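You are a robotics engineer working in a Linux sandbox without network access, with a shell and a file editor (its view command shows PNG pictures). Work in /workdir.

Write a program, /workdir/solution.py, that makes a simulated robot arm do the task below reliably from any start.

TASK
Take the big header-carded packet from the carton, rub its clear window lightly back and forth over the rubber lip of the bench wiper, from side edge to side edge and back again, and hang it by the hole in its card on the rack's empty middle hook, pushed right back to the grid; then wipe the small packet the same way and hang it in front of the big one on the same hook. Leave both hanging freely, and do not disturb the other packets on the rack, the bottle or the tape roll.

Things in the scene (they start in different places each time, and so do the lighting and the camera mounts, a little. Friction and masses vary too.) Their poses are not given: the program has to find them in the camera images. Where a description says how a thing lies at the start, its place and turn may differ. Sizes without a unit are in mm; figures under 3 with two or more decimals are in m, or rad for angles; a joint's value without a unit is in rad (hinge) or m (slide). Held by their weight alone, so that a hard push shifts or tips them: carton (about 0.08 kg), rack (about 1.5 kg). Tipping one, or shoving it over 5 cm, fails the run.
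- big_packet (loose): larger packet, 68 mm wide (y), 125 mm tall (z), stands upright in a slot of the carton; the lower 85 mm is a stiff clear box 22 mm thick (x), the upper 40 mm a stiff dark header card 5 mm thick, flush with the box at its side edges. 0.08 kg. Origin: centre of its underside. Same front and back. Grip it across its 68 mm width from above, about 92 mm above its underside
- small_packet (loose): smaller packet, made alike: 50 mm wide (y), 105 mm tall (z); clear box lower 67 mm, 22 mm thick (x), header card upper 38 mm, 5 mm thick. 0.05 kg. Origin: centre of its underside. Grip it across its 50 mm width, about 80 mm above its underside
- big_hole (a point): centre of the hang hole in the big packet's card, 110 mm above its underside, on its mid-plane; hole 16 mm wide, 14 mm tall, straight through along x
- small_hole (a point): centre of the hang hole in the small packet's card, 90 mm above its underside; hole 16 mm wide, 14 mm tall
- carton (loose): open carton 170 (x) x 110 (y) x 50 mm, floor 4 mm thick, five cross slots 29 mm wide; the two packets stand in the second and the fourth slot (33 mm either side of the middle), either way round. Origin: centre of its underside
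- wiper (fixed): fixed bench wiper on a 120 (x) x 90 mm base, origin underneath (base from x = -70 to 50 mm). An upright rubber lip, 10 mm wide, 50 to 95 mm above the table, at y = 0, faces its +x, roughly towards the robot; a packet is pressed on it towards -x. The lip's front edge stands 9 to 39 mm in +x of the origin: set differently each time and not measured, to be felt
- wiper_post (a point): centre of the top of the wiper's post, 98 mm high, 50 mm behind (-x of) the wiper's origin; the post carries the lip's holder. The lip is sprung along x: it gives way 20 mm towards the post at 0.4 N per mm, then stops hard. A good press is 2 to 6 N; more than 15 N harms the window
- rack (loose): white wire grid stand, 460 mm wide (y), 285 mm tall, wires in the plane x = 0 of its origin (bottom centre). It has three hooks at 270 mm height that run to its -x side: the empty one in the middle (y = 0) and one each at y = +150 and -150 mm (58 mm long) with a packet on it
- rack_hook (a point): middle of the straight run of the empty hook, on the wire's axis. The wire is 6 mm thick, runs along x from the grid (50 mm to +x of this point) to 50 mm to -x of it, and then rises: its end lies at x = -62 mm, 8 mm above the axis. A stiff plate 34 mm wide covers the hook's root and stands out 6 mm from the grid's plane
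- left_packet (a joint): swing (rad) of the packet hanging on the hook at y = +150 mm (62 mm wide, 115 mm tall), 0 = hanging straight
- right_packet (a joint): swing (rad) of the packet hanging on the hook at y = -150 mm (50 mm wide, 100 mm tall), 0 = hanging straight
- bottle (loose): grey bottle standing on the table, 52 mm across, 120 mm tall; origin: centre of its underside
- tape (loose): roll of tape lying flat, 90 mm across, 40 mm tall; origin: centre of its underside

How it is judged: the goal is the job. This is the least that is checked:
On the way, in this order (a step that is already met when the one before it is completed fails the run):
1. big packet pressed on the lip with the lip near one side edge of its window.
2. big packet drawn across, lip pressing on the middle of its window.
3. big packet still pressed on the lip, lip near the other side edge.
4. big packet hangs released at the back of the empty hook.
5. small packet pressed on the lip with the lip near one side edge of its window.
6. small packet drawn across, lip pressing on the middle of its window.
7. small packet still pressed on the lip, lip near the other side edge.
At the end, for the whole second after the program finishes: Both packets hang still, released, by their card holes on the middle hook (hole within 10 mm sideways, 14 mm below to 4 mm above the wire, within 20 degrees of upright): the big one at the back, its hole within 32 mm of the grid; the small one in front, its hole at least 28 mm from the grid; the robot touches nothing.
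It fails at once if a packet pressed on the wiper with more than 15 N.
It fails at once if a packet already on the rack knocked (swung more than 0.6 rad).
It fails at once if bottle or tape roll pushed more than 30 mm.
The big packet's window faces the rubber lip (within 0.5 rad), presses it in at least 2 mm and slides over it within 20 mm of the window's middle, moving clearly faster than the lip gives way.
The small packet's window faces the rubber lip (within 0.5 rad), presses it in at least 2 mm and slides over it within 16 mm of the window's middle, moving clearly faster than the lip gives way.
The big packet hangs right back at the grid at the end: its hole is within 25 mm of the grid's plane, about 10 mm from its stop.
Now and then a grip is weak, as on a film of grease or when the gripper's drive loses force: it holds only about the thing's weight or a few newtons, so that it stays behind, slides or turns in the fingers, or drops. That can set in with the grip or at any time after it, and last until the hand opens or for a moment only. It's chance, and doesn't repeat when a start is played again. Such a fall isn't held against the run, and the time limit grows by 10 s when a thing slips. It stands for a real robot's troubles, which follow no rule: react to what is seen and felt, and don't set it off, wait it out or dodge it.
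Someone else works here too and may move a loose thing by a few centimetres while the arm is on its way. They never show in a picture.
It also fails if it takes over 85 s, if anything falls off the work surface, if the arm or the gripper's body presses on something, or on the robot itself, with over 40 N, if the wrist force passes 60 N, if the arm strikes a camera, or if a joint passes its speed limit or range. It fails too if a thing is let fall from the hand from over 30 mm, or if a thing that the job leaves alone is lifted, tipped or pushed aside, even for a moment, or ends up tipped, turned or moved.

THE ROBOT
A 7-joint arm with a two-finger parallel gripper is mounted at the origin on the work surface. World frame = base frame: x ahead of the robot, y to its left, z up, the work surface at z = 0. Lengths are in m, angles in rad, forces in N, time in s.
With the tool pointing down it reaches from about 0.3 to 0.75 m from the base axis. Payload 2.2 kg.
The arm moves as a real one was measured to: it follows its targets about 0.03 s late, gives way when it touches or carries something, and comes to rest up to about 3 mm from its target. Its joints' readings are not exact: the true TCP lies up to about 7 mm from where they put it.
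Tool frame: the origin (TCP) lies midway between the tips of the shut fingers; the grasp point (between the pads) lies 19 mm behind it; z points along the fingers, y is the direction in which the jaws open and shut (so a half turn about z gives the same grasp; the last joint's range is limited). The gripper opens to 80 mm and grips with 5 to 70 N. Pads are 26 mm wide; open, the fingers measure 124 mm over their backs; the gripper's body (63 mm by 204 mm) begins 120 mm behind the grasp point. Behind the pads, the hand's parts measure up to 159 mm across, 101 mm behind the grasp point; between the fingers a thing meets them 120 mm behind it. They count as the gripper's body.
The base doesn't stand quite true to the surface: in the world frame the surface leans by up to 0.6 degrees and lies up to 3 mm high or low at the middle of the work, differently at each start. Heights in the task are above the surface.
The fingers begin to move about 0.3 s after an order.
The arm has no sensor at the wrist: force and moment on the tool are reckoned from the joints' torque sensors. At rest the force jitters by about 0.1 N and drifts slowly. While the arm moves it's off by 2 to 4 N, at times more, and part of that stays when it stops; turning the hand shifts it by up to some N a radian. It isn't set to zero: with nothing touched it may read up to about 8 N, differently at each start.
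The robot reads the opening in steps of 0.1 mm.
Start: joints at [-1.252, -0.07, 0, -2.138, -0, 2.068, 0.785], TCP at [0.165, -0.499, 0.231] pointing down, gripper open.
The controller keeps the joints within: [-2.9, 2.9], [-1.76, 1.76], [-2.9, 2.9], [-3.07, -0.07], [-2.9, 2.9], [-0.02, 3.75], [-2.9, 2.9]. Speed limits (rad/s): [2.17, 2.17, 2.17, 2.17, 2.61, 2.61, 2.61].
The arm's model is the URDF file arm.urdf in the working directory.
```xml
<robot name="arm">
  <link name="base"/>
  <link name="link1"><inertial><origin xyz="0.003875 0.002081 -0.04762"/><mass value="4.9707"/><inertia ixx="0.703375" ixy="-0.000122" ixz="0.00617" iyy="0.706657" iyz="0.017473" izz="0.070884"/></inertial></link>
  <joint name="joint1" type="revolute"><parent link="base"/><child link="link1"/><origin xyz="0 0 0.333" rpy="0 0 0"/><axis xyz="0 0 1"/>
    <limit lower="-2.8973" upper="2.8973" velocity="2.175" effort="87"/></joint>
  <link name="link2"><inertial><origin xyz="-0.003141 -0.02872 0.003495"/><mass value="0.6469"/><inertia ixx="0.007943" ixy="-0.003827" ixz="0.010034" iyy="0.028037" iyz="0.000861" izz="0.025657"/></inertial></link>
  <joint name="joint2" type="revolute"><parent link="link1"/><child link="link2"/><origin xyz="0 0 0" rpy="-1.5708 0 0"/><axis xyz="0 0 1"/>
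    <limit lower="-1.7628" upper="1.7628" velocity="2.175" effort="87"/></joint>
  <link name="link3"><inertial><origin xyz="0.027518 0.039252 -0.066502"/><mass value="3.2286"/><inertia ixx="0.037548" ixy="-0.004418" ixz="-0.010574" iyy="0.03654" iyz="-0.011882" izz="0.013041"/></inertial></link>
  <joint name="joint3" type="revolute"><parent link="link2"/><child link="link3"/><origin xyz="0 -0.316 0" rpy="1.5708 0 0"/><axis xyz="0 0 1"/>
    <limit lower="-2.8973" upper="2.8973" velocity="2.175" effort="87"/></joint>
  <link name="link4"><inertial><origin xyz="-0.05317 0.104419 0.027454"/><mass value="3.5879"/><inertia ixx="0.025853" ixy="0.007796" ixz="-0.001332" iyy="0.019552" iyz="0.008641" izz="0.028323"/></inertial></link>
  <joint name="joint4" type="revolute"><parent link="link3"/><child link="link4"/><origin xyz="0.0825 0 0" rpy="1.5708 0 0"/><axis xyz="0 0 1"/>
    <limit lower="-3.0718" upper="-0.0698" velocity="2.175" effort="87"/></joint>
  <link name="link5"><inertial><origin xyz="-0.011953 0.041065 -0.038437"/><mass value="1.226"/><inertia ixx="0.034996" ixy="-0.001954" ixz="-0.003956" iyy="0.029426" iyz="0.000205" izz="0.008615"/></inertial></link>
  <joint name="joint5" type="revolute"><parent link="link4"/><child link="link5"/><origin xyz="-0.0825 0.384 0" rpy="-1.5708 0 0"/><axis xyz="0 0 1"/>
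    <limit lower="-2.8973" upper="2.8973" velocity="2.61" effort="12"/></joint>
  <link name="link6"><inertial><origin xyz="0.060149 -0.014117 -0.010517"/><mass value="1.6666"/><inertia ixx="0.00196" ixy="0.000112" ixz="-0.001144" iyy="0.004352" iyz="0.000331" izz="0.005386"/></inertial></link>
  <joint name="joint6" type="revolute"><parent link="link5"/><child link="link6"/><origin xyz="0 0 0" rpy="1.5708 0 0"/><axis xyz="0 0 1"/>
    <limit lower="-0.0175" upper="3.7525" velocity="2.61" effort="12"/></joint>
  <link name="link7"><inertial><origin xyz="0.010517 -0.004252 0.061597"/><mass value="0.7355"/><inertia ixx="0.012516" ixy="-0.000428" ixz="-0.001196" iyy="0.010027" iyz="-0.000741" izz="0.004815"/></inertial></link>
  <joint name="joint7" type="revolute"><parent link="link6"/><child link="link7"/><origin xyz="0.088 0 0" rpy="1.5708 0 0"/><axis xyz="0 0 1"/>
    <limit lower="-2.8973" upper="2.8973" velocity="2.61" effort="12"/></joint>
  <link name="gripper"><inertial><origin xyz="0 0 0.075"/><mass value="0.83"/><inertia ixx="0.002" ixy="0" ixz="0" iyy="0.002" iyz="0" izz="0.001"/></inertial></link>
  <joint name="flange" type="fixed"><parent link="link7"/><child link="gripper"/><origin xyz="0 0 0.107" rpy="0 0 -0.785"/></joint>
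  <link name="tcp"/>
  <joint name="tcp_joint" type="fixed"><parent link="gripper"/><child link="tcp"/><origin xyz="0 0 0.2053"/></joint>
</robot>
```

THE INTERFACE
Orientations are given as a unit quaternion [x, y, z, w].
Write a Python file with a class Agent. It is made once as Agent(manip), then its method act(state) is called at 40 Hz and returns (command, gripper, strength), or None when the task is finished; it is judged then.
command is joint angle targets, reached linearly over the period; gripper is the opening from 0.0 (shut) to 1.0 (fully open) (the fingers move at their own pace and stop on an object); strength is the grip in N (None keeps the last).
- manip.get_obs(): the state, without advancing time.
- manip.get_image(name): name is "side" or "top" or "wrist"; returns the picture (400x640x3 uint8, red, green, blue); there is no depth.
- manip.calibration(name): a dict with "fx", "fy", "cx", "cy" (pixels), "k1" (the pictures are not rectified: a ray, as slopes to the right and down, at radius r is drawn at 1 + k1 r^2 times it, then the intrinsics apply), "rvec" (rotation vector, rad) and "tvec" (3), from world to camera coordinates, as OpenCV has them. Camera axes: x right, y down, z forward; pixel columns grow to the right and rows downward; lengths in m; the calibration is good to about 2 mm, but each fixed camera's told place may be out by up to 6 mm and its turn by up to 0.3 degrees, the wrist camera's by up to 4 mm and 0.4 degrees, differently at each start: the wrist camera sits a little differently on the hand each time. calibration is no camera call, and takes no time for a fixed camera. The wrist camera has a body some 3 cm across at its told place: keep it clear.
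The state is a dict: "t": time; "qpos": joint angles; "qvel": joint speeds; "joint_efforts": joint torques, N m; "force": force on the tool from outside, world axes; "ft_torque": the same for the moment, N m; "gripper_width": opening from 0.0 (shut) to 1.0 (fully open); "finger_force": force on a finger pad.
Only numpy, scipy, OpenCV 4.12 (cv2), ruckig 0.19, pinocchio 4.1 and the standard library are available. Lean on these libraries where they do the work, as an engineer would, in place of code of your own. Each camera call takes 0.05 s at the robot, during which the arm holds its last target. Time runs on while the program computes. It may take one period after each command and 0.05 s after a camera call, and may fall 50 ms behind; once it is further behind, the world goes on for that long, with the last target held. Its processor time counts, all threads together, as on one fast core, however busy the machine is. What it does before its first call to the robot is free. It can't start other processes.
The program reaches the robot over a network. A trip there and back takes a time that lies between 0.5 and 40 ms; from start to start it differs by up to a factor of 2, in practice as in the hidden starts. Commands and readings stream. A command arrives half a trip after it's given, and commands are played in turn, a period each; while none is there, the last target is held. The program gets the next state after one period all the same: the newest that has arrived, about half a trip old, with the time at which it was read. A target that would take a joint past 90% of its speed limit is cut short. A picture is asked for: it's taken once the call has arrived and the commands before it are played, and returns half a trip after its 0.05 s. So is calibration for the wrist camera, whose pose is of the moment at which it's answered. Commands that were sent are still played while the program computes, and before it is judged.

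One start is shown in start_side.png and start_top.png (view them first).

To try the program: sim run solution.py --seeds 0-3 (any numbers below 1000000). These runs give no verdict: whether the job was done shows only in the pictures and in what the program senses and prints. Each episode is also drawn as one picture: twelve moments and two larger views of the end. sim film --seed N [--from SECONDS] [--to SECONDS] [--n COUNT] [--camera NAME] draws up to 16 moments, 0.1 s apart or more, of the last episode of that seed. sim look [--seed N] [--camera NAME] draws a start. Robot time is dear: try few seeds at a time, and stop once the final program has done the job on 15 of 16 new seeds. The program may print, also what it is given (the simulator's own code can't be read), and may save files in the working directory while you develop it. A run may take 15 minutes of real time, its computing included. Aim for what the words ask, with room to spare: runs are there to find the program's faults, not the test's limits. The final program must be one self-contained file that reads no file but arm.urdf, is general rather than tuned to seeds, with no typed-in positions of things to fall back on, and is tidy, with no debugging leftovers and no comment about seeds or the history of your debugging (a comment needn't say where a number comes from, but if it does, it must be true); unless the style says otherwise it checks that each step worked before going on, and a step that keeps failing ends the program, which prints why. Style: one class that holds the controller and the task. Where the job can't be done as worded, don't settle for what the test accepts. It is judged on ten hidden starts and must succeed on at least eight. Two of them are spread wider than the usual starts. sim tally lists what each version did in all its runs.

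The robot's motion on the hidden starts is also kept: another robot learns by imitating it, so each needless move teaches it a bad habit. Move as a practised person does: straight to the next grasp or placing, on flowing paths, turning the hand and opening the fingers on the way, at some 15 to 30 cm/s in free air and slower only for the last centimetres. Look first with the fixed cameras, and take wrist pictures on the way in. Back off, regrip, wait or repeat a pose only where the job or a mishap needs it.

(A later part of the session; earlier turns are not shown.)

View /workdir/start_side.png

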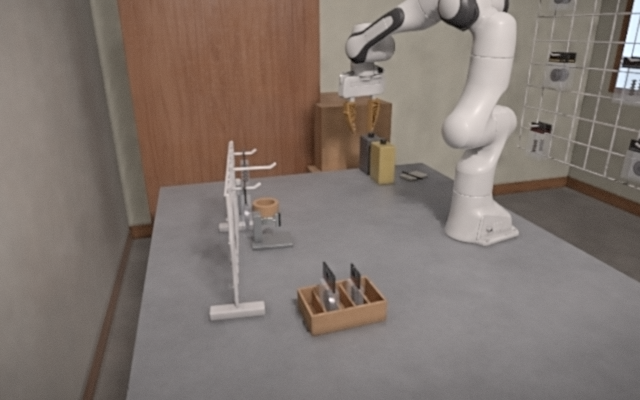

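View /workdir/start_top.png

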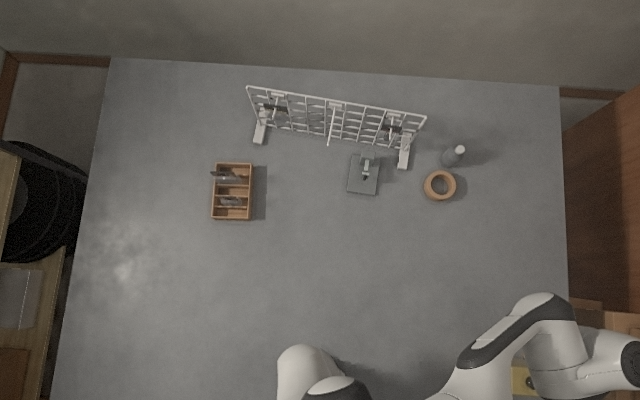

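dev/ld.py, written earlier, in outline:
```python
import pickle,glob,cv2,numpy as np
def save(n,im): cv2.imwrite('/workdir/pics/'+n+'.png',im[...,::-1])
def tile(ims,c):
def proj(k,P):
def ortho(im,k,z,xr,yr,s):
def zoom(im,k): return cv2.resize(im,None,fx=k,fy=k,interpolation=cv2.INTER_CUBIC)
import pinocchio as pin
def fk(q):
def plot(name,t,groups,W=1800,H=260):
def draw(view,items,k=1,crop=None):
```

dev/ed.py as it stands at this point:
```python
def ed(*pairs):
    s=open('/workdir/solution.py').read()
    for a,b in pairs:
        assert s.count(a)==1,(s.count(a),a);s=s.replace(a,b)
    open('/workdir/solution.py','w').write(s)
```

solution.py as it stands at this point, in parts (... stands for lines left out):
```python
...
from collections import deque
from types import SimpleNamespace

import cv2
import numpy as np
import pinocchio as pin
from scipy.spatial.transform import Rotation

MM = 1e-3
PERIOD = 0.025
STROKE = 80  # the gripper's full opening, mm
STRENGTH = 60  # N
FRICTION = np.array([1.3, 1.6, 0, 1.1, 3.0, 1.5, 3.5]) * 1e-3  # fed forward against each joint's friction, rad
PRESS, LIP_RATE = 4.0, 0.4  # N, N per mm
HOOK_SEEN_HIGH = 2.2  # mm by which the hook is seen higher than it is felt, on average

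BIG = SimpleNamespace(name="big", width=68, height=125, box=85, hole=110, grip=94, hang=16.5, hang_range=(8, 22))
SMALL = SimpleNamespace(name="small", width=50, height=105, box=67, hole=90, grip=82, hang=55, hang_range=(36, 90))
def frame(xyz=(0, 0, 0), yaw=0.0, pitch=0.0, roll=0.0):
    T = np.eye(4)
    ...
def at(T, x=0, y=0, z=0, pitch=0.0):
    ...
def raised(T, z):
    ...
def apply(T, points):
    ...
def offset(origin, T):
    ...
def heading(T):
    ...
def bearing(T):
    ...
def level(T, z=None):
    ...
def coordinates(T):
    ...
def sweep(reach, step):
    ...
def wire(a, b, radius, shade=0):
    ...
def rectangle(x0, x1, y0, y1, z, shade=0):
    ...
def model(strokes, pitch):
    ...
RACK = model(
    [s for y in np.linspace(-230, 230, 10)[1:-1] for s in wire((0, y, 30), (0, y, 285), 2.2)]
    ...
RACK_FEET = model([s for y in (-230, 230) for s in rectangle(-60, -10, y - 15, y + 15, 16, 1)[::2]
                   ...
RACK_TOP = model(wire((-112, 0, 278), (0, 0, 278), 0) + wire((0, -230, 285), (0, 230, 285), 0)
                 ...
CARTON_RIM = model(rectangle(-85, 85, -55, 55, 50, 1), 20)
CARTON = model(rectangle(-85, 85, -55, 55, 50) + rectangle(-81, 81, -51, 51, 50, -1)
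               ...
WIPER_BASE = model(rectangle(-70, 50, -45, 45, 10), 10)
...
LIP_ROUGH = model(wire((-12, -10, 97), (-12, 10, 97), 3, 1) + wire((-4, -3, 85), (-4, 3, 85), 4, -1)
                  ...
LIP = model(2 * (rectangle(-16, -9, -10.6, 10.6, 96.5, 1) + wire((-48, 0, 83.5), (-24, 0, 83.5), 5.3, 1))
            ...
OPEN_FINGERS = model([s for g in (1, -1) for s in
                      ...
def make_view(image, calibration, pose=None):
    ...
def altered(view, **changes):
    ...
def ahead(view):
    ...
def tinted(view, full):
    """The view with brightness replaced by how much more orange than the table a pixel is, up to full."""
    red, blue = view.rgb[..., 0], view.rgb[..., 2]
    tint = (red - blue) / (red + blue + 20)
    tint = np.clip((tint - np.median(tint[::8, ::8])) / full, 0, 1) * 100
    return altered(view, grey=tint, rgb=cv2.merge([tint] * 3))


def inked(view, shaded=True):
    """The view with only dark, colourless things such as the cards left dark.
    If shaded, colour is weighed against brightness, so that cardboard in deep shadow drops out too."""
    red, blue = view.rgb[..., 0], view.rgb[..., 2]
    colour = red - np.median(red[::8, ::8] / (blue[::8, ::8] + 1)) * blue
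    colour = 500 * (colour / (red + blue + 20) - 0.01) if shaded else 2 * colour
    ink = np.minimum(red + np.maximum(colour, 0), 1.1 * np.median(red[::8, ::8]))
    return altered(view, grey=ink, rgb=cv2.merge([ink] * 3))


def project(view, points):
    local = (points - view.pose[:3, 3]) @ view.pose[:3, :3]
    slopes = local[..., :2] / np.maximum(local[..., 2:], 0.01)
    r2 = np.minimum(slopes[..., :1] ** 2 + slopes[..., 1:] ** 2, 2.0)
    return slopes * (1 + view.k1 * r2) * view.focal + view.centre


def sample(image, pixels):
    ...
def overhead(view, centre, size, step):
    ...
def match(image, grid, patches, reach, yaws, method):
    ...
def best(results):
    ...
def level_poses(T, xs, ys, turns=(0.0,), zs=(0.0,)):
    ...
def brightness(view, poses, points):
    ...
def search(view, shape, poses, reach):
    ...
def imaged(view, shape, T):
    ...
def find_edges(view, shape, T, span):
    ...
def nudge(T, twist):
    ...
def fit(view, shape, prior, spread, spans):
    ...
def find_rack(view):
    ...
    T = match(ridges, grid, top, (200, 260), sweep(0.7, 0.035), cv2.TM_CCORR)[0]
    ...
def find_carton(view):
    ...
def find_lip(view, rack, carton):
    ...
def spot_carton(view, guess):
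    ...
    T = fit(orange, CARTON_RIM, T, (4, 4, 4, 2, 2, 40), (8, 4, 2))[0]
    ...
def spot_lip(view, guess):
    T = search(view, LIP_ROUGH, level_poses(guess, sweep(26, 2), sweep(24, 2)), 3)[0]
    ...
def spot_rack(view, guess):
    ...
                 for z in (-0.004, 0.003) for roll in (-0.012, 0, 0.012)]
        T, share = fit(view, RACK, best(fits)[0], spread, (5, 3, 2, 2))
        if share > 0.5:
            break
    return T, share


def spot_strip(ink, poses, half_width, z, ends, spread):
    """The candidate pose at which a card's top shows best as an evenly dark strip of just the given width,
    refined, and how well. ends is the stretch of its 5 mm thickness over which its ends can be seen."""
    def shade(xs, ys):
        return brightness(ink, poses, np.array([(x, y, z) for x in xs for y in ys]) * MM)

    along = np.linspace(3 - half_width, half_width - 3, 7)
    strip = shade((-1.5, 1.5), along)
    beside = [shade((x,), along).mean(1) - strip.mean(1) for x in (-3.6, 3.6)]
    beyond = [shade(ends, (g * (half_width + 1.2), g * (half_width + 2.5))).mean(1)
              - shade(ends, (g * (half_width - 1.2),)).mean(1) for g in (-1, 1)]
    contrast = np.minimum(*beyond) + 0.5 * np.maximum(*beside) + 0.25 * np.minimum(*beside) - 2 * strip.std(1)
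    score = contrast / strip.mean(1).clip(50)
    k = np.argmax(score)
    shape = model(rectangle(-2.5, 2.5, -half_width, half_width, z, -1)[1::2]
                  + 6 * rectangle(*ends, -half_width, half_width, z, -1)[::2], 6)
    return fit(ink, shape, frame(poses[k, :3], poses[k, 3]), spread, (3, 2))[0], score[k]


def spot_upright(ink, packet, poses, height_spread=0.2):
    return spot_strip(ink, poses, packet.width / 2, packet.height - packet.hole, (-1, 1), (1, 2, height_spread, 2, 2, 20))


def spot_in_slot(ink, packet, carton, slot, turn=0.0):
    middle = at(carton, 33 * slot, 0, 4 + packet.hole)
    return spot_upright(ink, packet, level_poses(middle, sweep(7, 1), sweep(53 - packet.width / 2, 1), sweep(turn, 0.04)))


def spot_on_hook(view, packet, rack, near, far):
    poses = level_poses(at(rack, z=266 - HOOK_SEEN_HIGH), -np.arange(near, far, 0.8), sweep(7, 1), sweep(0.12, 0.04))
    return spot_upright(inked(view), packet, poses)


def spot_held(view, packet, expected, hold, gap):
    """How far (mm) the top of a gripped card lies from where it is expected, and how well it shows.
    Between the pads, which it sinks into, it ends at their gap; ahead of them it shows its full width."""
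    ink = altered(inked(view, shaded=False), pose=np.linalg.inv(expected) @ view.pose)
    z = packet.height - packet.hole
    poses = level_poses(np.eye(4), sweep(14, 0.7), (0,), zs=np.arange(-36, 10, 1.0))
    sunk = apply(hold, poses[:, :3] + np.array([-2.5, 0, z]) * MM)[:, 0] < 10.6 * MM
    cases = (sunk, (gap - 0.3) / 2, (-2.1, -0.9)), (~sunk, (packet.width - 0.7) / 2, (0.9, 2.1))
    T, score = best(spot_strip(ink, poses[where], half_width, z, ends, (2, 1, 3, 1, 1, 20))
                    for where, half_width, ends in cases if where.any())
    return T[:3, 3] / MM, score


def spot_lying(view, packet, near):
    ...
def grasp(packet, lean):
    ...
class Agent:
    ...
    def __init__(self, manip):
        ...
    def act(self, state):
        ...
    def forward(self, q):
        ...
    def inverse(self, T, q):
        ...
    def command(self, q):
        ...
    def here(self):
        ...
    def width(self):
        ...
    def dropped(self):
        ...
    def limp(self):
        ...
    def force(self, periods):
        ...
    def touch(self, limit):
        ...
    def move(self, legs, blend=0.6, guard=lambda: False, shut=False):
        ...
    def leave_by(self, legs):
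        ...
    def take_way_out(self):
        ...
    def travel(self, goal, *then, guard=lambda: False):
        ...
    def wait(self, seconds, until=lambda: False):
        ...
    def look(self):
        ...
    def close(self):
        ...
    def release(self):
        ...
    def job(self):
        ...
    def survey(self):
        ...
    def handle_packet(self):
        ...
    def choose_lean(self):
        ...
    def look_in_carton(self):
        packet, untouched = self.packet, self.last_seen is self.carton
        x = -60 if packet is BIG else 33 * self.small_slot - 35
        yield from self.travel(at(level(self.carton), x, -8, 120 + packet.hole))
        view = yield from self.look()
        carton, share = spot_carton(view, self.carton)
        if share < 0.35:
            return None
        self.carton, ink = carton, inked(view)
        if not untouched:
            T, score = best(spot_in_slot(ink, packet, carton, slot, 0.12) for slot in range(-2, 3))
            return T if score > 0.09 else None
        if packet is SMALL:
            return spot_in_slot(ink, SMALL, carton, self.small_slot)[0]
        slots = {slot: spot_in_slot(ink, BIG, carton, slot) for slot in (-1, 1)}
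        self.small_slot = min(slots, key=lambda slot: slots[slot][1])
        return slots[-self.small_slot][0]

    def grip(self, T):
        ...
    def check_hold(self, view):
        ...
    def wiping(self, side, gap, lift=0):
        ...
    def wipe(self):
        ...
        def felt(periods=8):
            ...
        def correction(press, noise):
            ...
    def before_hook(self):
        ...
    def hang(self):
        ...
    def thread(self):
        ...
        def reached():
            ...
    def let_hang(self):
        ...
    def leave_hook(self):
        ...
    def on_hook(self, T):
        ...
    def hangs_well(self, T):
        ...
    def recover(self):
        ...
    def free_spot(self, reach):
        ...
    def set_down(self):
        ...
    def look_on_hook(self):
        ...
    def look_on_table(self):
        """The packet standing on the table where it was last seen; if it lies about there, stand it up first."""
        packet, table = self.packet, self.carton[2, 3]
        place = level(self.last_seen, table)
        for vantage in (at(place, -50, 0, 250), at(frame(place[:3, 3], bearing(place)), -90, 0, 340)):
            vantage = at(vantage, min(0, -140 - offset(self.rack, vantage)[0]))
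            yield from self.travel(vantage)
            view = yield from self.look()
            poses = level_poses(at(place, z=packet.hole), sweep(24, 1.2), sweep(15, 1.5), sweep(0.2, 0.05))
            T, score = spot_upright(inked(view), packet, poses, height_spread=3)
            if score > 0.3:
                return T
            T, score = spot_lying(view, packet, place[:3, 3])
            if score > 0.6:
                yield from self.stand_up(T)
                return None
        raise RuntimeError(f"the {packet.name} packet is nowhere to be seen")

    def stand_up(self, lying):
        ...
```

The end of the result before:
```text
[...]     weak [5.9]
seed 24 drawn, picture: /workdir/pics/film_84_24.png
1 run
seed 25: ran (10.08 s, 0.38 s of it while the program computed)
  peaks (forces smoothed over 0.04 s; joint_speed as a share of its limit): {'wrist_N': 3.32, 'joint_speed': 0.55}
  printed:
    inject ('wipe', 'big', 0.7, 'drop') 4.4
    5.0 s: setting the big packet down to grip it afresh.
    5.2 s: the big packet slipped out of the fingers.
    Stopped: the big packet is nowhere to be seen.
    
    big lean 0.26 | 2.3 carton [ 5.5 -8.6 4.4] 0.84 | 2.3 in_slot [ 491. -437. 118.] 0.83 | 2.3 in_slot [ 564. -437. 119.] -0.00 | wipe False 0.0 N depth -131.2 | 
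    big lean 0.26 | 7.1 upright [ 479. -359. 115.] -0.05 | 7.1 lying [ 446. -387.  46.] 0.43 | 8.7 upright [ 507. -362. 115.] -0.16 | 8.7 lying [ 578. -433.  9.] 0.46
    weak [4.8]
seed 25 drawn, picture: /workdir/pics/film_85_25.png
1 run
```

```bash
cd /workdir/dev; python3 -c "
from ld import *
P=run(24)['pics'];Q=run(25)['pics']
save('a',tile([zoom(p['im'],1.4) for p in [P[2],P[3],P[4],P[5],Q[3],Q[4]]],2))"
```

View /workdir/pics/a.png

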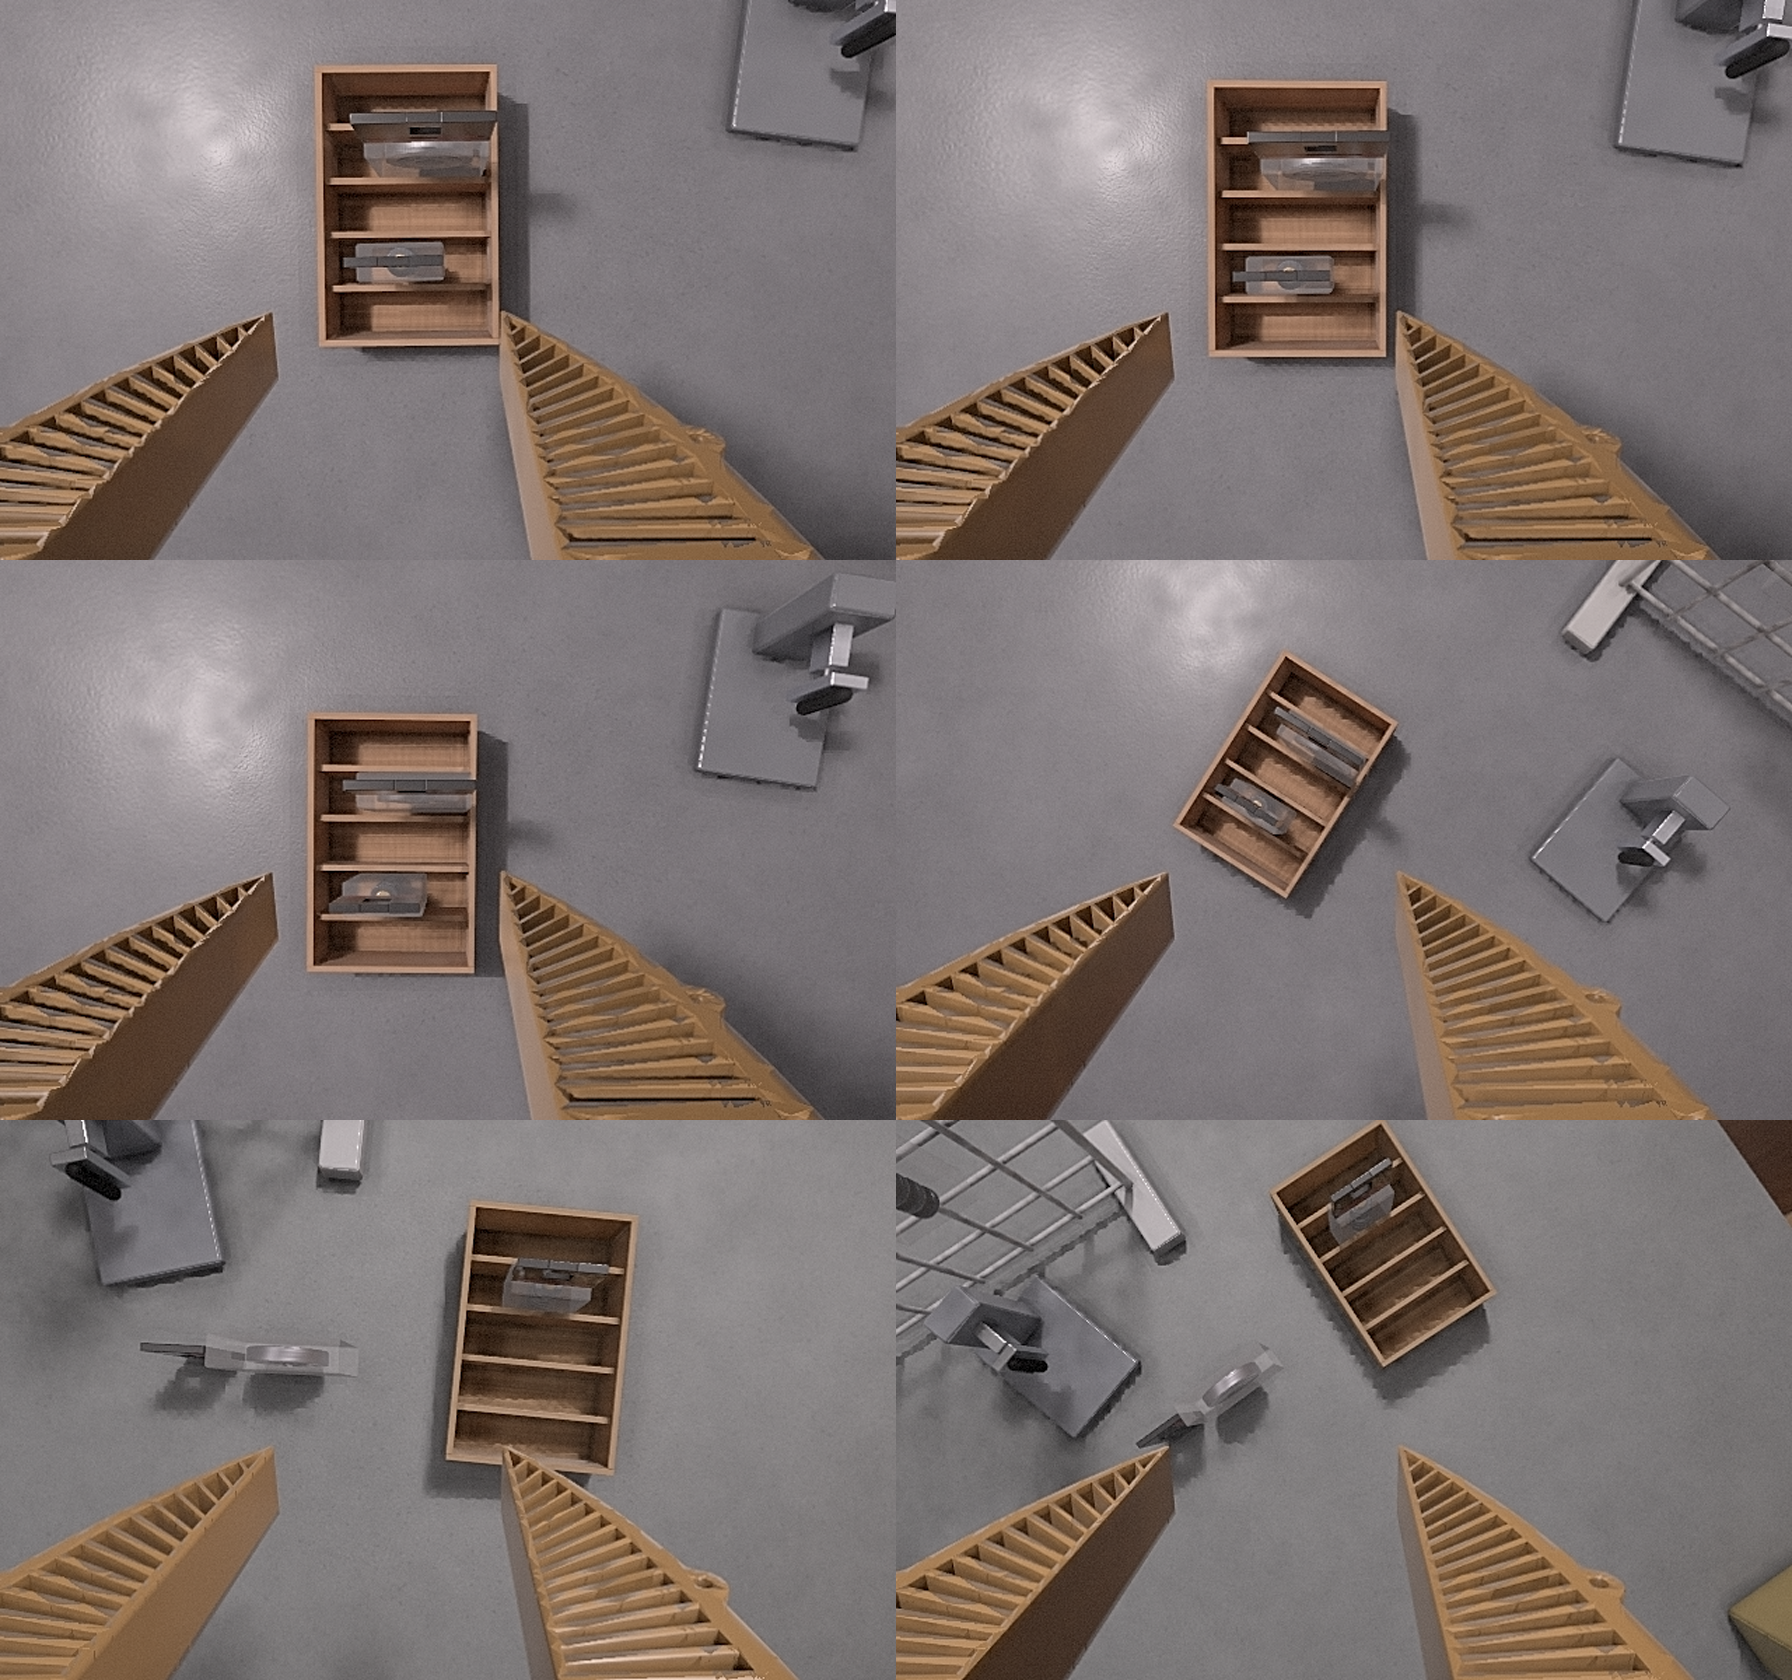

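```bash
cd /workdir/dev; python3 -c "
from ld import *
for n in list(range(2,18))+[20,21,22,23]:
    L=run(n)['log'];t=np.array([l[0]['t'] for l in L]);f=np.array([l[0]['finger_force'] for l in L]);g=np.array([l[3] for l in L])
    on=np.flatnonzero((f[1:]>5)&(f[:-1]<=5))+1
    for i in on:
        j=i+np.argmax(g[i:]>0); w=np.flatnonzero(f[i+2:j]<50)+i+2
        if len(w): print(n,'grip %.1f'%t[i],'weak from +%.1f to +%.1f'%(t[w[0]]-t[i],t[w[-1]]-t[i]),'min %.0f'%f[w].min(),'median %.0f'%np.median(f[w]),'held %.1f'%(t[j]-t[i]))
"; cat off.py t8.py
```

```text
6 grip 22.1 weak from +1.6 to +3.7 min 18 median 18 held 10.2
7 grip 4.2 weak from +0.2 to +3.6 min 30 median 30 held 10.5
11 grip 21.9 weak from +0.3 to +4.1 min 23 median 23 held 10.0
12 grip 21.1 weak from +0.2 to +3.4 min 16 median 16 held 9.4
20 grip 4.2 weak from +0.2 to +0.8 min 0 median 5 held 0.8
from ld import *
import sys;sys.path.insert(0,'/workdir')
from solution import *
np.set_printoptions(suppress=True,precision=2,linewidth=160)
def wv(r,i):
    p=r['pics'][i];return make_view(p['im'],r['cals']['wrist'],fk(p['st']['qpos'])@p['mount']),p
from off import *
import time,ld
ims=[]
for i,d in enumerate(ld.D):
    v=make_view(d['top'],d['top_cal']);t=time.time();R,a=find_rack(v);C,b=find_carton(v);L,c=find_lip(v,R,C);t=time.time()-t
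    w=make_view(d['wrist'],d['wrist_cal']);w.pose=np.linalg.inv(fk(d['st']['qpos']))@w.pose;F,g=fit(tinted(w,.06),OPEN_FINGERS,np.eye(4),(2,)*6,(12,6,3,2))
    print(i,np.array([a,b,c,g,t]),(R[:2,3]*1e3).round(),(C[:2,3]*1e3).round(),round(heading(C),2),offset(R,L)[:2].round(),F[:3,3]*1e3)
    ims.append(cv2.resize(draw(v,[(RACK_FEET,R),(CARTON_RIM,C),(LIP,L)],1)[50:290,110:560],(270,144),interpolation=cv2.INTER_AREA))
save('z',tile(ims,7))
for n in range(2,18):
  r=run(n);o=''
  for i,pk in ((3,BIG),(4,BIG),(5,BIG),(8,SMALL),(9,SMALL),(10,SMALL)):
    v,p=wv(r,i);t=time.time();hold=r['pics'][3 if pk is BIG else 8]['hold'];d,g=spot_held(v,pk,fk(p['st']['qpos'])@hold,hold,p['st']['gripper_width']*80);o+=' [%4.1f %5.1f %.2f]'%(d[0],d[2],g)
  t=time.time()-t
  for i,pk,a in ((6,BIG,17),(11,SMALL,55)):
    v,p=wv(r,i);T,g=spot_on_hook(v,pk,p['rack'],max(8,a-12),a+12);o+=' hook %.1f %.2f'%(offset(p['rack'],T)[0],g)
  for i,pk in ((2,BIG),(7,SMALL)):
    v,p=wv(r,i);C,g=spot_carton(v,p['carton']);o+=' '+str(np.array([spot_in_slot(inked(v),pk,C,s)[1] for s in (-1,1)]))
  print(n,o,round(t,3))
```

```bash
cd /workdir/dev; cp ../solution.py v2.py; cat > e3.py <<'E'
from ed import ed
s=open('/workdir/solution.py').read()
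ed((s[s.index('def inked('):s.index('def project(')],'''def hued(view):
    """The view with two channels that shadows do not mix up: log brightness, and orange tint over the table's."""
    red, blue = view.rgb[..., 0], view.rgb[..., 2]
    tint = (red - np.median(red[::8, ::8] / (blue[::8, ::8] + 1)) * blue) / (red + blue + 20)
    both = cv2.merge([60 * np.log(view.grey + 20), 300 * np.clip(tint, -0.02, 0.15)])
    return altered(view, grey=both, rgb=both)


def inked(view, shaded=True):
    """The view with only dark, colourless things such as the cards left dark.
    If shaded, colour is weighed against brightness, so that cardboard in deep shadow drops out too."""
    red, blue = view.rgb[..., 0], view.rgb[..., 2]
    colour = red - np.median(red[::8, ::8] / (blue[::8, ::8] + 1)) * blue
    colour = 500 * (colour / (red + blue + 20) - 0.01) if shaded else 2 * colour
    ink = np.minimum(red + np.maximum(colour, 0), 1.1 * np.median(red[::8, ::8]))
    return altered(view, grey=ink, rgb=cv2.merge([ink] * 3))


'''),
(s[s.index('def spot_strip('):s.index('def spot_upright(')],'''def spot_strip(view, poses, half_width, z, ends, spread):
    """The candidate pose at which a card's top shows best as an even, colourless strip of just the given width,
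    refined, and how well. ends is the stretch of its 5 mm thickness over which its ends can be seen."""
    def shade(xs, ys):
        return brightness(view, poses, np.array([(x, y, z) for x in xs for y in ys]) * MM)

    def contrast(outside, inside):
        """A card is mostly darker than what lies round it, but where it glints it can be brighter."""
        lighter, tint = (outside - inside).mean(1).T
        return np.hypot(np.maximum(lighter, -0.6 * lighter), np.maximum(tint, 0))

    along = np.linspace(3 - half_width, half_width - 3, 7)
    strip = shade((-1.5, 1.5), along)
    beside = [contrast(shade((x, x), along), strip) for x in (-3.6, 3.6)]
    beyond = [contrast(shade(ends, (g * (half_width + 1.2), g * (half_width + 2.5))), shade(ends, (g * (half_width - 1.2),) * 2))
              for g in (-1, 1)]
    score = (np.minimum(*beyond) + 0.25 * np.maximum(*beyond) + 0.5 * np.maximum(*beside) + 0.25 * np.minimum(*beside)
             - strip.std(1).sum(1) - strip[..., 1].mean(1).clip(0)) / 50
    k = np.argmax(score)
    shape = model(rectangle(-2.5, 2.5, -half_width, half_width, z)[1::2]
                  + 6 * rectangle(*ends, -half_width, half_width, z)[::2], 6)
    return fit(view, shape, frame(poses[k, :3], poses[k, 3]), spread, (2, 2))[0], score[k]


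'''),
('spot_upright(inked(view), packet, poses)\n','spot_upright(hued(view), packet, poses)\n'),
('altered(inked(view, shaded=False), pose','altered(hued(view), pose'),
('carton, inked(view)','carton, hued(view)'),
('spot_upright(inked(view), packet, poses, h','spot_upright(hued(view), packet, poses, h'))
E
python3 e3.py
cat > t11.py <<'E'
from off import *
import v2,time
ims=[]
def shp(pk): return model(rectangle(-2.5,2.5,-pk.width/2,pk.width/2,15),6)
cases=[(n,i,pk) for n in range(2,18) for i,pk in ((2,BIG),(7,SMALL))]+[(20,2,BIG),(20,3,BIG),(20,10,SMALL),(21,2,BIG),(21,7,SMALL),(22,2,BIG),(22,7,SMALL),(23,2,BIG),(23,8,SMALL),(24,2,BIG),(24,3,BIG),(24,4,BIG),(24,4,SMALL),(25,2,BIG),(25,3,BIG),(25,3,SMALL)]
for n,i,pk in cases:
    r=run(n);v,p=wv(r,i);C,g=spot_carton(v,p['carton'])
    h=hued(v);new=[spot_in_slot(h,pk,C,s) for s in (-1,1)];al=[spot_in_slot(h,pk,C,s,.12) for s in range(-2,3)];old=v2.best([v2.spot_in_slot(v2.inked(v),pk,C,s) for s in (-1,1)])
    T=best(new)[0];print(n,i,pk.name,np.array([x[1] for x in new]),np.array([x[1] for x in al]),'old %.2f'%old[1],offset(old[0],T),offset(T,best(al)[0]))
    ims.append(draw(v,[(shp(pk),best(al)[0])],1,(project(v,T[:3,3]),80)))
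save('z',zoom(tile(ims,8),1.4))
E
python3 t11.py
```

View /workdir/pics/z.png

```text
2 2 big [ 0.56 -0.49] [-0.24  0.63 -0.37 -0.4   0.22] old 0.66 [-0.18  1.25  0.  ] [ 0.04 -0.15 -0.01]
2 7 small [-0.28  0.75] [ 0.2  -0.28 -0.26  0.75 -0.23] old 0.52 [0.04 1.25 0.01] [-0. -0. -0.]
3 2 big [ 0.77 -0.37] [-0.56  0.84 -0.25 -0.35  0.18] old 0.66 [-0.02 -0.45 -0.01] [4.95 0.08 0.02]
3 7 small [-0.41  0.42] [ 0.16 -0.41 -0.53  0.42 -0.  ] old 0.53 [0.18 0.91 0.01] [-0.  0.  0.]
4 2 big [ 1.03 -0.33] [-0.28  1.03 -0.56 -0.17  0.11] old 0.73 [-0.07  0.34 -0.02] [0. 0. 0.]
4 7 small [-0.25  0.59] [ 0.13 -0.25 -0.33  0.59 -0.5 ] old 0.46 [-0.11 -0.67  0.  ] [ 0.  0. -0.]
5 2 big [-0.27  0.76] [-0.28 -0.21  0.14  0.76  0.08] old 0.80 [0.07 0.24 0.01] [0. 0. 0.]
5 7 small [ 0.57 -0.4 ] [-0.32  0.57 -0.64 -0.4   0.23] old 0.56 [-0.11 -0.57  0.01] [0. 0. 0.]
6 2 big [0.24 0.68] [-0.21  0.24  0.07  0.81  0.26] old 1.25 [-0.5  -0.03 -0.01] [-0.01 -0.12  0.01]
6 7 small [ 0.66 -0.49] [-0.22  0.7  -0.29 -0.48  0.21] old 0.92 [-0.05 -1.62 -0.01] [0.08 1.42 0.  ]
7 2 big [ 0.91 -0.37] [-0.16  0.91  0.03 -0.27 -0.09] old 0.75 [ 0.16  0.27 -0.01] [ 0. -0.  0.]
7 7 small [-0.36  0.65] [ 0.21 -0.34 -0.42  0.65 -0.21] old 0.91 [ 0.05 -0.27 -0.02] [0. 0. 0.]
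8 2 big [0.09 0.68] [-0.16  0.14 -0.54  0.68  0.2 ] old 0.56 [ 0.14 -0.08 -0.01] [0. 0. 0.]
8 7 small [ 0.71 -0.51] [-0.13  0.71 -0.6  -0.51  0.21] old 0.50 [-0.02  1.03  0.  ] [-0.  0.  0.]
9 2 big [ 0.61 -0.29] [-0.26  0.61 -0.49 -0.29  0.14] old 0.20 [-0.93 -0.06 -0.03] [0. 0. 0.]
9 7 small [-0.47  0.07] [ 0.12 -0.47 -0.61  0.13 -0.29] old 0.10 [-0.55  0.73 -0.01] [ 4.5  -2.31  0.01]
10 2 big [ 0.76 -0.15] [-0.15  0.76 -0.64 -0.05  0.25] old 0.70 [ 0.05 -0.36 -0.01] [0. 0. 0.]
10 7 small [-0.18  0.55] [ 0.14 -0.18 -0.2   0.57 -0.67] old 0.43 [-0.03 -1.53 -0.01] [0.03 1.2  0.  ]
11 2 big [-0.16  0.76] [-0.37 -0.16  0.09  0.76  0.16] old 1.04 [-0.01  0.09 -0.  ] [-0. -0.  0.]
11 7 small [ 0.94 -0.14] [-0.34  0.94 -0.38 -0.14  0.15] old 0.65 [0.01 1.28 0.  ] [-0. -0.  0.]
12 2 big [0.06 0.51] [-0.53  0.06  0.13  0.64  0.2 ] old 0.17 [0.54 1.21 0.01] [-0.2  -0.05 -0.  ]
12 7 small [ 0.67 -0.25] [-0.57  0.67 -0.2  -0.25  0.17] old 0.59 [ 0.03 -1.41 -0.  ] [0. 0. 0.]
13 2 big [-0.16  0.61] [-0.47 -0.16  0.08  0.65  0.07] old 0.60 [ 0.03 -0.56  0.01] [0.16 0.03 0.  ]
13 7 small [ 0.3  -0.58] [-0.53  0.37 -0.59 -0.58  0.15] old 0.45 [0.52 0.   0.  ] [ 0.01 -0.75  0.  ]
14 2 big [-0.27  0.68] [-0.32 -0.27  0.19  0.68  0.01] old 0.34 [ 1.09 -0.8   0.01] [-0. -0.  0.]
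14 7 small [ 0.92 -0.35] [-0.58  0.92 -0.27 -0.35  0.1 ] old 0.52 [ 0.02 -1.8  -0.01] [ 0.  0. -0.]
15 2 big [ 0.73 -0.11] [-0.61  0.73 -0.28 -0.09  0.15] old 0.46 [-0.08  0.11 -0.01] [-0. -0.  0.]
15 7 small [-0.32  0.38] [ 0.14 -0.32 -0.63  0.43 -0.18] old 0.40 [ 0.14 -1.67 -0.  ] [ 3.42  0.92 -0.  ]
16 2 big [ 0.65 -0.22] [-0.32  0.65 -0.42 -0.2   0.2 ] old 0.46 [-0.08 -0.72  0.  ] [ 0. -0.  0.]
16 7 small [-0.33  0.31] [ 0.16 -0.33 -0.3   0.31 -0.53] old 0.35 [-0.1   0.46 -0.02] [ 0. -0. -0.]
17 2 big [-0.31  0.72] [-0.14 -0.31 -0.17  0.72  0.18] old 0.82 [ 0.67 -0.36  0.  ] [-0. -0.  0.]
17 7 small [ 0.75 -0.45] [-0.04  0.83 -0.55 -0.45  0.2 ] old 0.30 [ 0.11 -0.62 -0.01] [ 0.11 -0.02  0.  ]
20 2 big [0.15 0.49] [-0.39  0.15  0.23  0.49  0.01] old 0.78 [-0.26 -0.29  0.01] [0. 0. 0.]
20 3 big [-0.19 -0.44] [-0.32 -0.19  0.27  0.41  0.  ] old -0.00 [-8.32  1.31 -0.01] [69.13 20.33  0.06]
20 10 small [ 0.61 -0.24] [-0.26  0.62 -0.5  -0.24  0.12] old 0.46 [ 0.09 -0.67 -0.  ] [-0.36 -0.   -0.  ]
21 2 big [ 0.86 -0.45] [-0.4   0.86 -0.35 -0.14  0.21] old 0.65 [ 0.43  0.37 -0.01] [-0. -0.  0.]
21 7 small [-0.47  1.12] [-0.44 -0.47 -0.58  1.17  0.13] old 0.75 [-0.22 -0.67  0.01] [ 0.48  0.01 -0.  ]
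22 2 big [ 0.8  -0.24] [-0.15  0.91 -0.18 -0.24  0.12] old 0.43 [ 0.1   0.27 -0.01] [ 0.09 -0.03 -0.  ]
22 7 small [-0.29  0.43] [ 0.25 -0.29 -0.3   0.43 -0.02] old 0.70 [ 0.09 -1.7  -0.  ] [ 0. -0.  0.]
23 2 big [ 0.91 -0.26] [-0.12  0.91 -0.36 -0.26  0.17] old 0.78 [ 0.19 -1.69  0.  ] [-0.  0.  0.]
23 8 small [-0.37  0.48] [ 0.24 -0.37 -0.4   0.48 -0.23] old 0.36 [ 6.35 -3.86  0.01] [ 0. -0.  0.]
24 2 big [-0.27  0.29] [-0.58  0.2  -0.11  0.29  0.2 ] old 0.01 [0.55 4.86 0.  ] [ 0.  0. -0.]
24 3 big [-0.2   0.17] [-0.47  0.18 -0.1   0.17  0.19] old 0.00 [-7.66 -4.71 -0.  ] [29.24  2.58  0.01]
24 4 big [-0.11  0.2 ] [ 0.23 -0.11 -0.59  0.53  0.15] old -0.00 [ 71.39 -12.72   0.05] [ 1.64 -0.32  0.02]
24 4 small [0.59 0.15] [-0.1   0.59 -0.65  0.18 -0.08] old 0.41 [-0.18  0.1   0.01] [0. 0. 0.]
25 2 big [1.01 0.  ] [-0.24  1.01 -0.14  0.    0.19] old 0.83 [-0.04  0.81  0.02] [-0.  0.  0.]
25 3 big [-0.01 -0.11] [-0.36 -0.01 -0.14 -0.05  0.16] old 0.00 [ 0.06 11.03  0.01] [87.06 -6.1  -0.05]
25 3 small [-0.06  0.67] [-0.34 -0.06 -0.2   0.67  0.15] old 0.07 [ 1.13 -1.17  0.  ] [ 0.  0. -0.]
```

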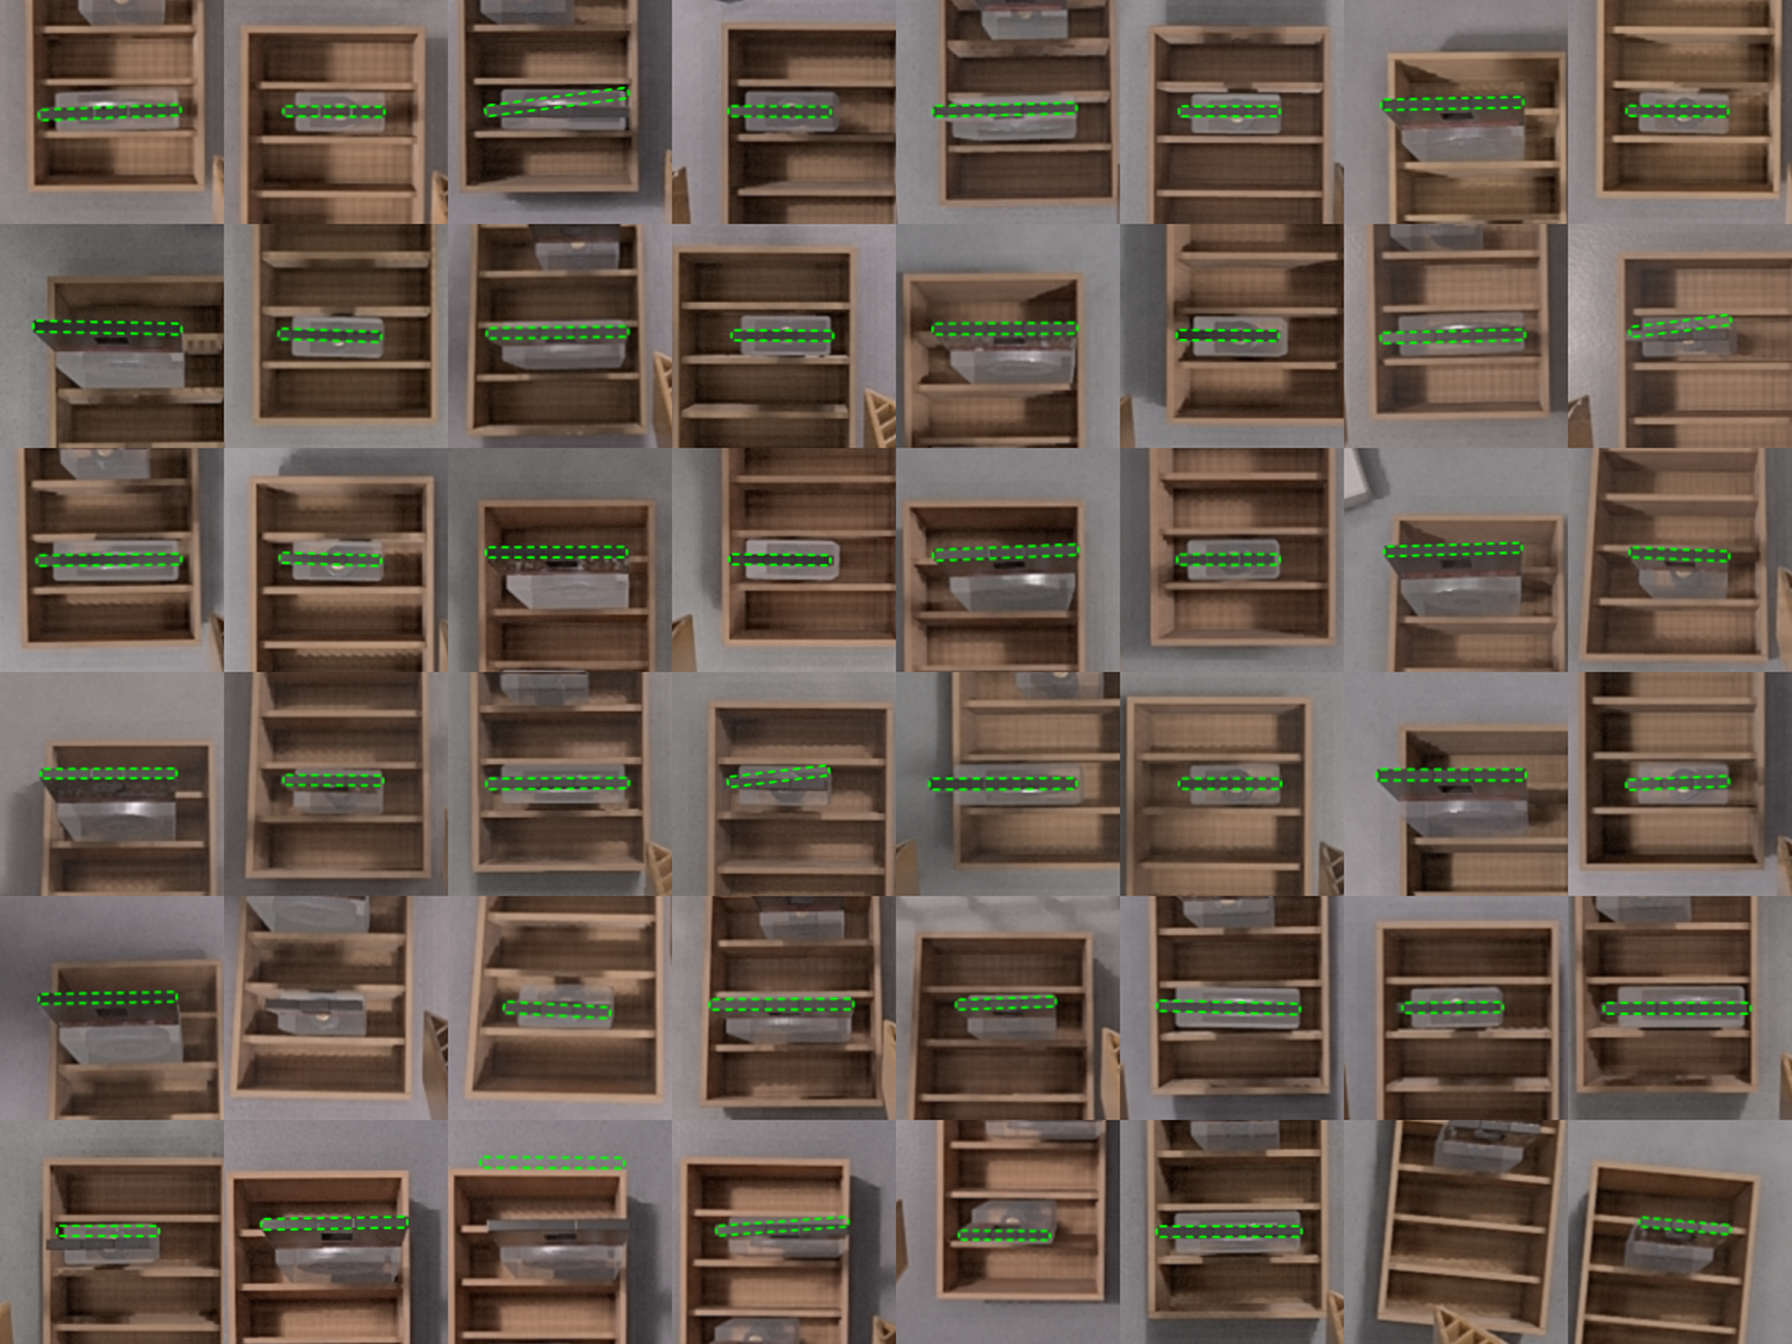

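```bash
cd /workdir/dev; cat > e4.py <<'E'
from ed import ed
s=open('/workdir/solution.py').read()
ed(('def spot_strip(view, poses, half_width, z, ends, spread):','def spot_strip(view, poses, half_width, z, ends, spread, bonus=0):'),
('''- strip[..., 1].mean(1).clip(0)) / 50''','''- strip[..., 1].mean(1).clip(0) + bonus) / 50'''),
('''return np.hypot(np.maximum(lighter, -0.6 * lighter), np.maximum(tint, 0))''','''return np.hypot(np.maximum(lighter, -0.6 * lighter), TW * np.maximum(tint, 0))'''),
('PERIOD = 0.025\n','PERIOD = 0.025\nTW, BW = 1, 1\n'),
(s[s.index('def spot_upright('):s.index('def spot_on_hook(')],'''def spot_upright(view, packet, poses, height_spread=0.2, bonus=0):
    spread = 1, 2, height_spread, 2, 2, 20
    return spot_strip(view, poses, packet.width / 2, packet.height - packet.hole, (-1, 1), spread, bonus)


def spot_in_slot(view, packet, carton, slot, turn=0.0):
    """As spot_upright, helped by the colourless top of the packet's box against the cardboard."""
    y, z = packet.width / 2, packet.box - packet.hole
    poses = level_poses(at(carton, 33 * slot, 0, 4 + packet.hole), sweep(7, 1), sweep(53 - y, 1), sweep(turn, 0.04))
    inside, outside = (brightness(view, poses, model(rectangle(-11 - m, 11 + m, -y - m, y + m, z), 8).at)[..., 1].mean(1)
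                       for m in (-1.5, 2))
    return spot_upright(view, packet, poses, bonus=BW * (outside - 1.5 * inside))


'''))
E
python3 e4.py
cat > t12.py <<'E'
from off import *
import v2,time,solution as S
cases=[(n,i,pk) for n in range(2,18) for i,pk in ((2,BIG),(7,SMALL))]+[(20,2,BIG),(20,3,BIG),(20,10,SMALL),(21,2,BIG),(21,7,SMALL),(22,2,BIG),(22,7,SMALL),(23,2,BIG),(23,8,SMALL),(24,2,BIG),(24,3,BIG),(24,4,BIG),(24,4,SMALL),(25,2,BIG),(25,3,SMALL),(25,3,BIG)]
X=[]
for n,i,pk in cases:
    r=run(n);v,p=wv(r,i);C,g=spot_carton(v,p['carton']);X.append((v,hued(v),C,pk,v2.best([v2.spot_in_slot(v2.inked(v),pk,C,s) for s in (-1,1)])))
def shp(pk): return model(rectangle(-2.5,2.5,-pk.width/2,pk.width/2,15),6)
for S.TW,S.BW in eval(sys.argv[1]):
    o=[];ims=[]
    for c,(v,h,C,pk,old) in zip(cases,X):
        new=[spot_in_slot(h,pk,C,s) for s in (-1,1)];al=[spot_in_slot(h,pk,C,s,.12) for s in range(-2,3)];T=best(al)[0]
        sc=sorted(x[1] for x in al)
        o.append([*offset(old[0],best(new)[0])[:2],*offset(old[0],T)[:2],heading(np.linalg.inv(C)@T),best(new)[1],sc[-1],sc[-2],old[1]]);ims.append(draw(v,[(shp(pk),T)],1,(project(v,T[:3,3]),80)))
    o=np.array(o);print(S.TW,S.BW,'min',np.sort(o[:-1,6])[:4],'false',np.sort(o[:,7])[-4:],o[-1,6])
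    for c,x in zip(cases,o):
        if np.abs(x[:4]).max()>2.2 or abs(x[4])>.05: print('  ',c[:2],x)
save('z',zoom(tile(ims,8),1.4))
E
python3 t12.py "[(1,1),(.5,1),(.7,2),(.5,1.5)]"
```

```text
1 1 min [0.15 0.27 0.32 0.34] false [0.09 0.26 0.31 0.38] -0.09525459259748459
   (20, 2) [-68.18 -19.94 -68.18 -19.94  -0.     0.34   0.34   0.26   0.78]
   (20, 3) [-8.32  1.31 60.84 21.56 -0.09  0.05  0.15  0.05 -0.  ]
   (24, 2) [0.55 4.86 0.55 4.86 0.   0.27 0.27 0.09 0.01]
   (24, 3) [-7.66 -4.71 -7.66 -4.71  0.    0.32  0.32  0.04  0.  ]
   (24, 4) [ 71.39 -12.72  71.39 -12.72   0.01   0.46   0.46  -0.09  -0.  ]
   (25, 3) [54.91 11.17 54.88 11.02  0.03 -0.16 -0.1  -0.2   0.  ]
0.5 1 min [0.04 0.1  0.12 0.21] false [-0.01  0.04  0.06  0.24] -0.20158183574676514
   (20, 2) [-68.18 -19.94 -68.18 -19.94  -0.     0.31   0.31  -0.11   0.78]
   (20, 3) [-8.32  1.31 -8.32  1.31  0.    0.04  0.04 -0.13 -0.  ]
   (24, 2) [ 0.55  4.86  2.46  3.92  0.08  0.02  0.12 -0.12  0.01]
   (24, 3) [-7.66 -4.71 -7.66 -4.71  0.    0.1   0.1  -0.22  0.  ]
   (24, 4) [ 71.39 -12.72  71.39 -12.72   0.01   0.3    0.3   -0.21  -0.  ]
   (25, 3) [ 55.33 -12.23 100.   -25.    -0.12  -0.36  -0.2   -0.35   0.  ]
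0.7 2 min [0.19 0.21 0.27 0.32] false [0.03 0.24 0.33 0.51] -0.20084938406944275
   (20, 2) [-68.18 -19.94 -68.18 -19.94  -0.     0.5    0.5   -0.2    0.78]
   (20, 3) [-8.32  1.31 -8.32  1.31  0.    0.27  0.27 -0.3  -0.  ]
   (24, 2) [ 0.55  4.86  2.46  3.92  0.08  0.09  0.39 -0.13  0.01]
   (24, 3) [-7.66 -4.71 -7.66 -4.71  0.    0.32  0.32 -0.25  0.  ]
   (24, 4) [ 71.39 -12.72  71.39 -12.72   0.01   0.62   0.62  -0.35  -0.  ]
   (25, 3) [ 55.33 -12.23  55.58 -12.08   0.04  -0.27  -0.2   -0.38   0.  ]
0.5 1.5 min [0.14 0.14 0.15 0.17] false [-0.08  0.14  0.14  0.37] -0.28916895389556885
   (20, 2) [-68.18 -19.94 -68.18 -19.94  -0.     0.4    0.4   -0.22   0.78]
   (20, 3) [-8.32  1.31 -8.32  1.31  0.    0.15  0.15 -0.27 -0.  ]
   (24, 2) [ 0.55  4.86  2.46  3.92  0.08  0.01  0.23 -0.17  0.01]
   (24, 3) [-7.66 -4.71 -7.66 -4.71  0.    0.17  0.17 -0.28  0.  ]
   (24, 4) [ 71.39 -12.72  71.39 -12.72   0.01   0.43   0.43  -0.3   -0.  ]
   (25, 3) [ 55.33 -12.23 100.   -25.    -0.12  -0.34  -0.29  -0.3    0.  ]
```

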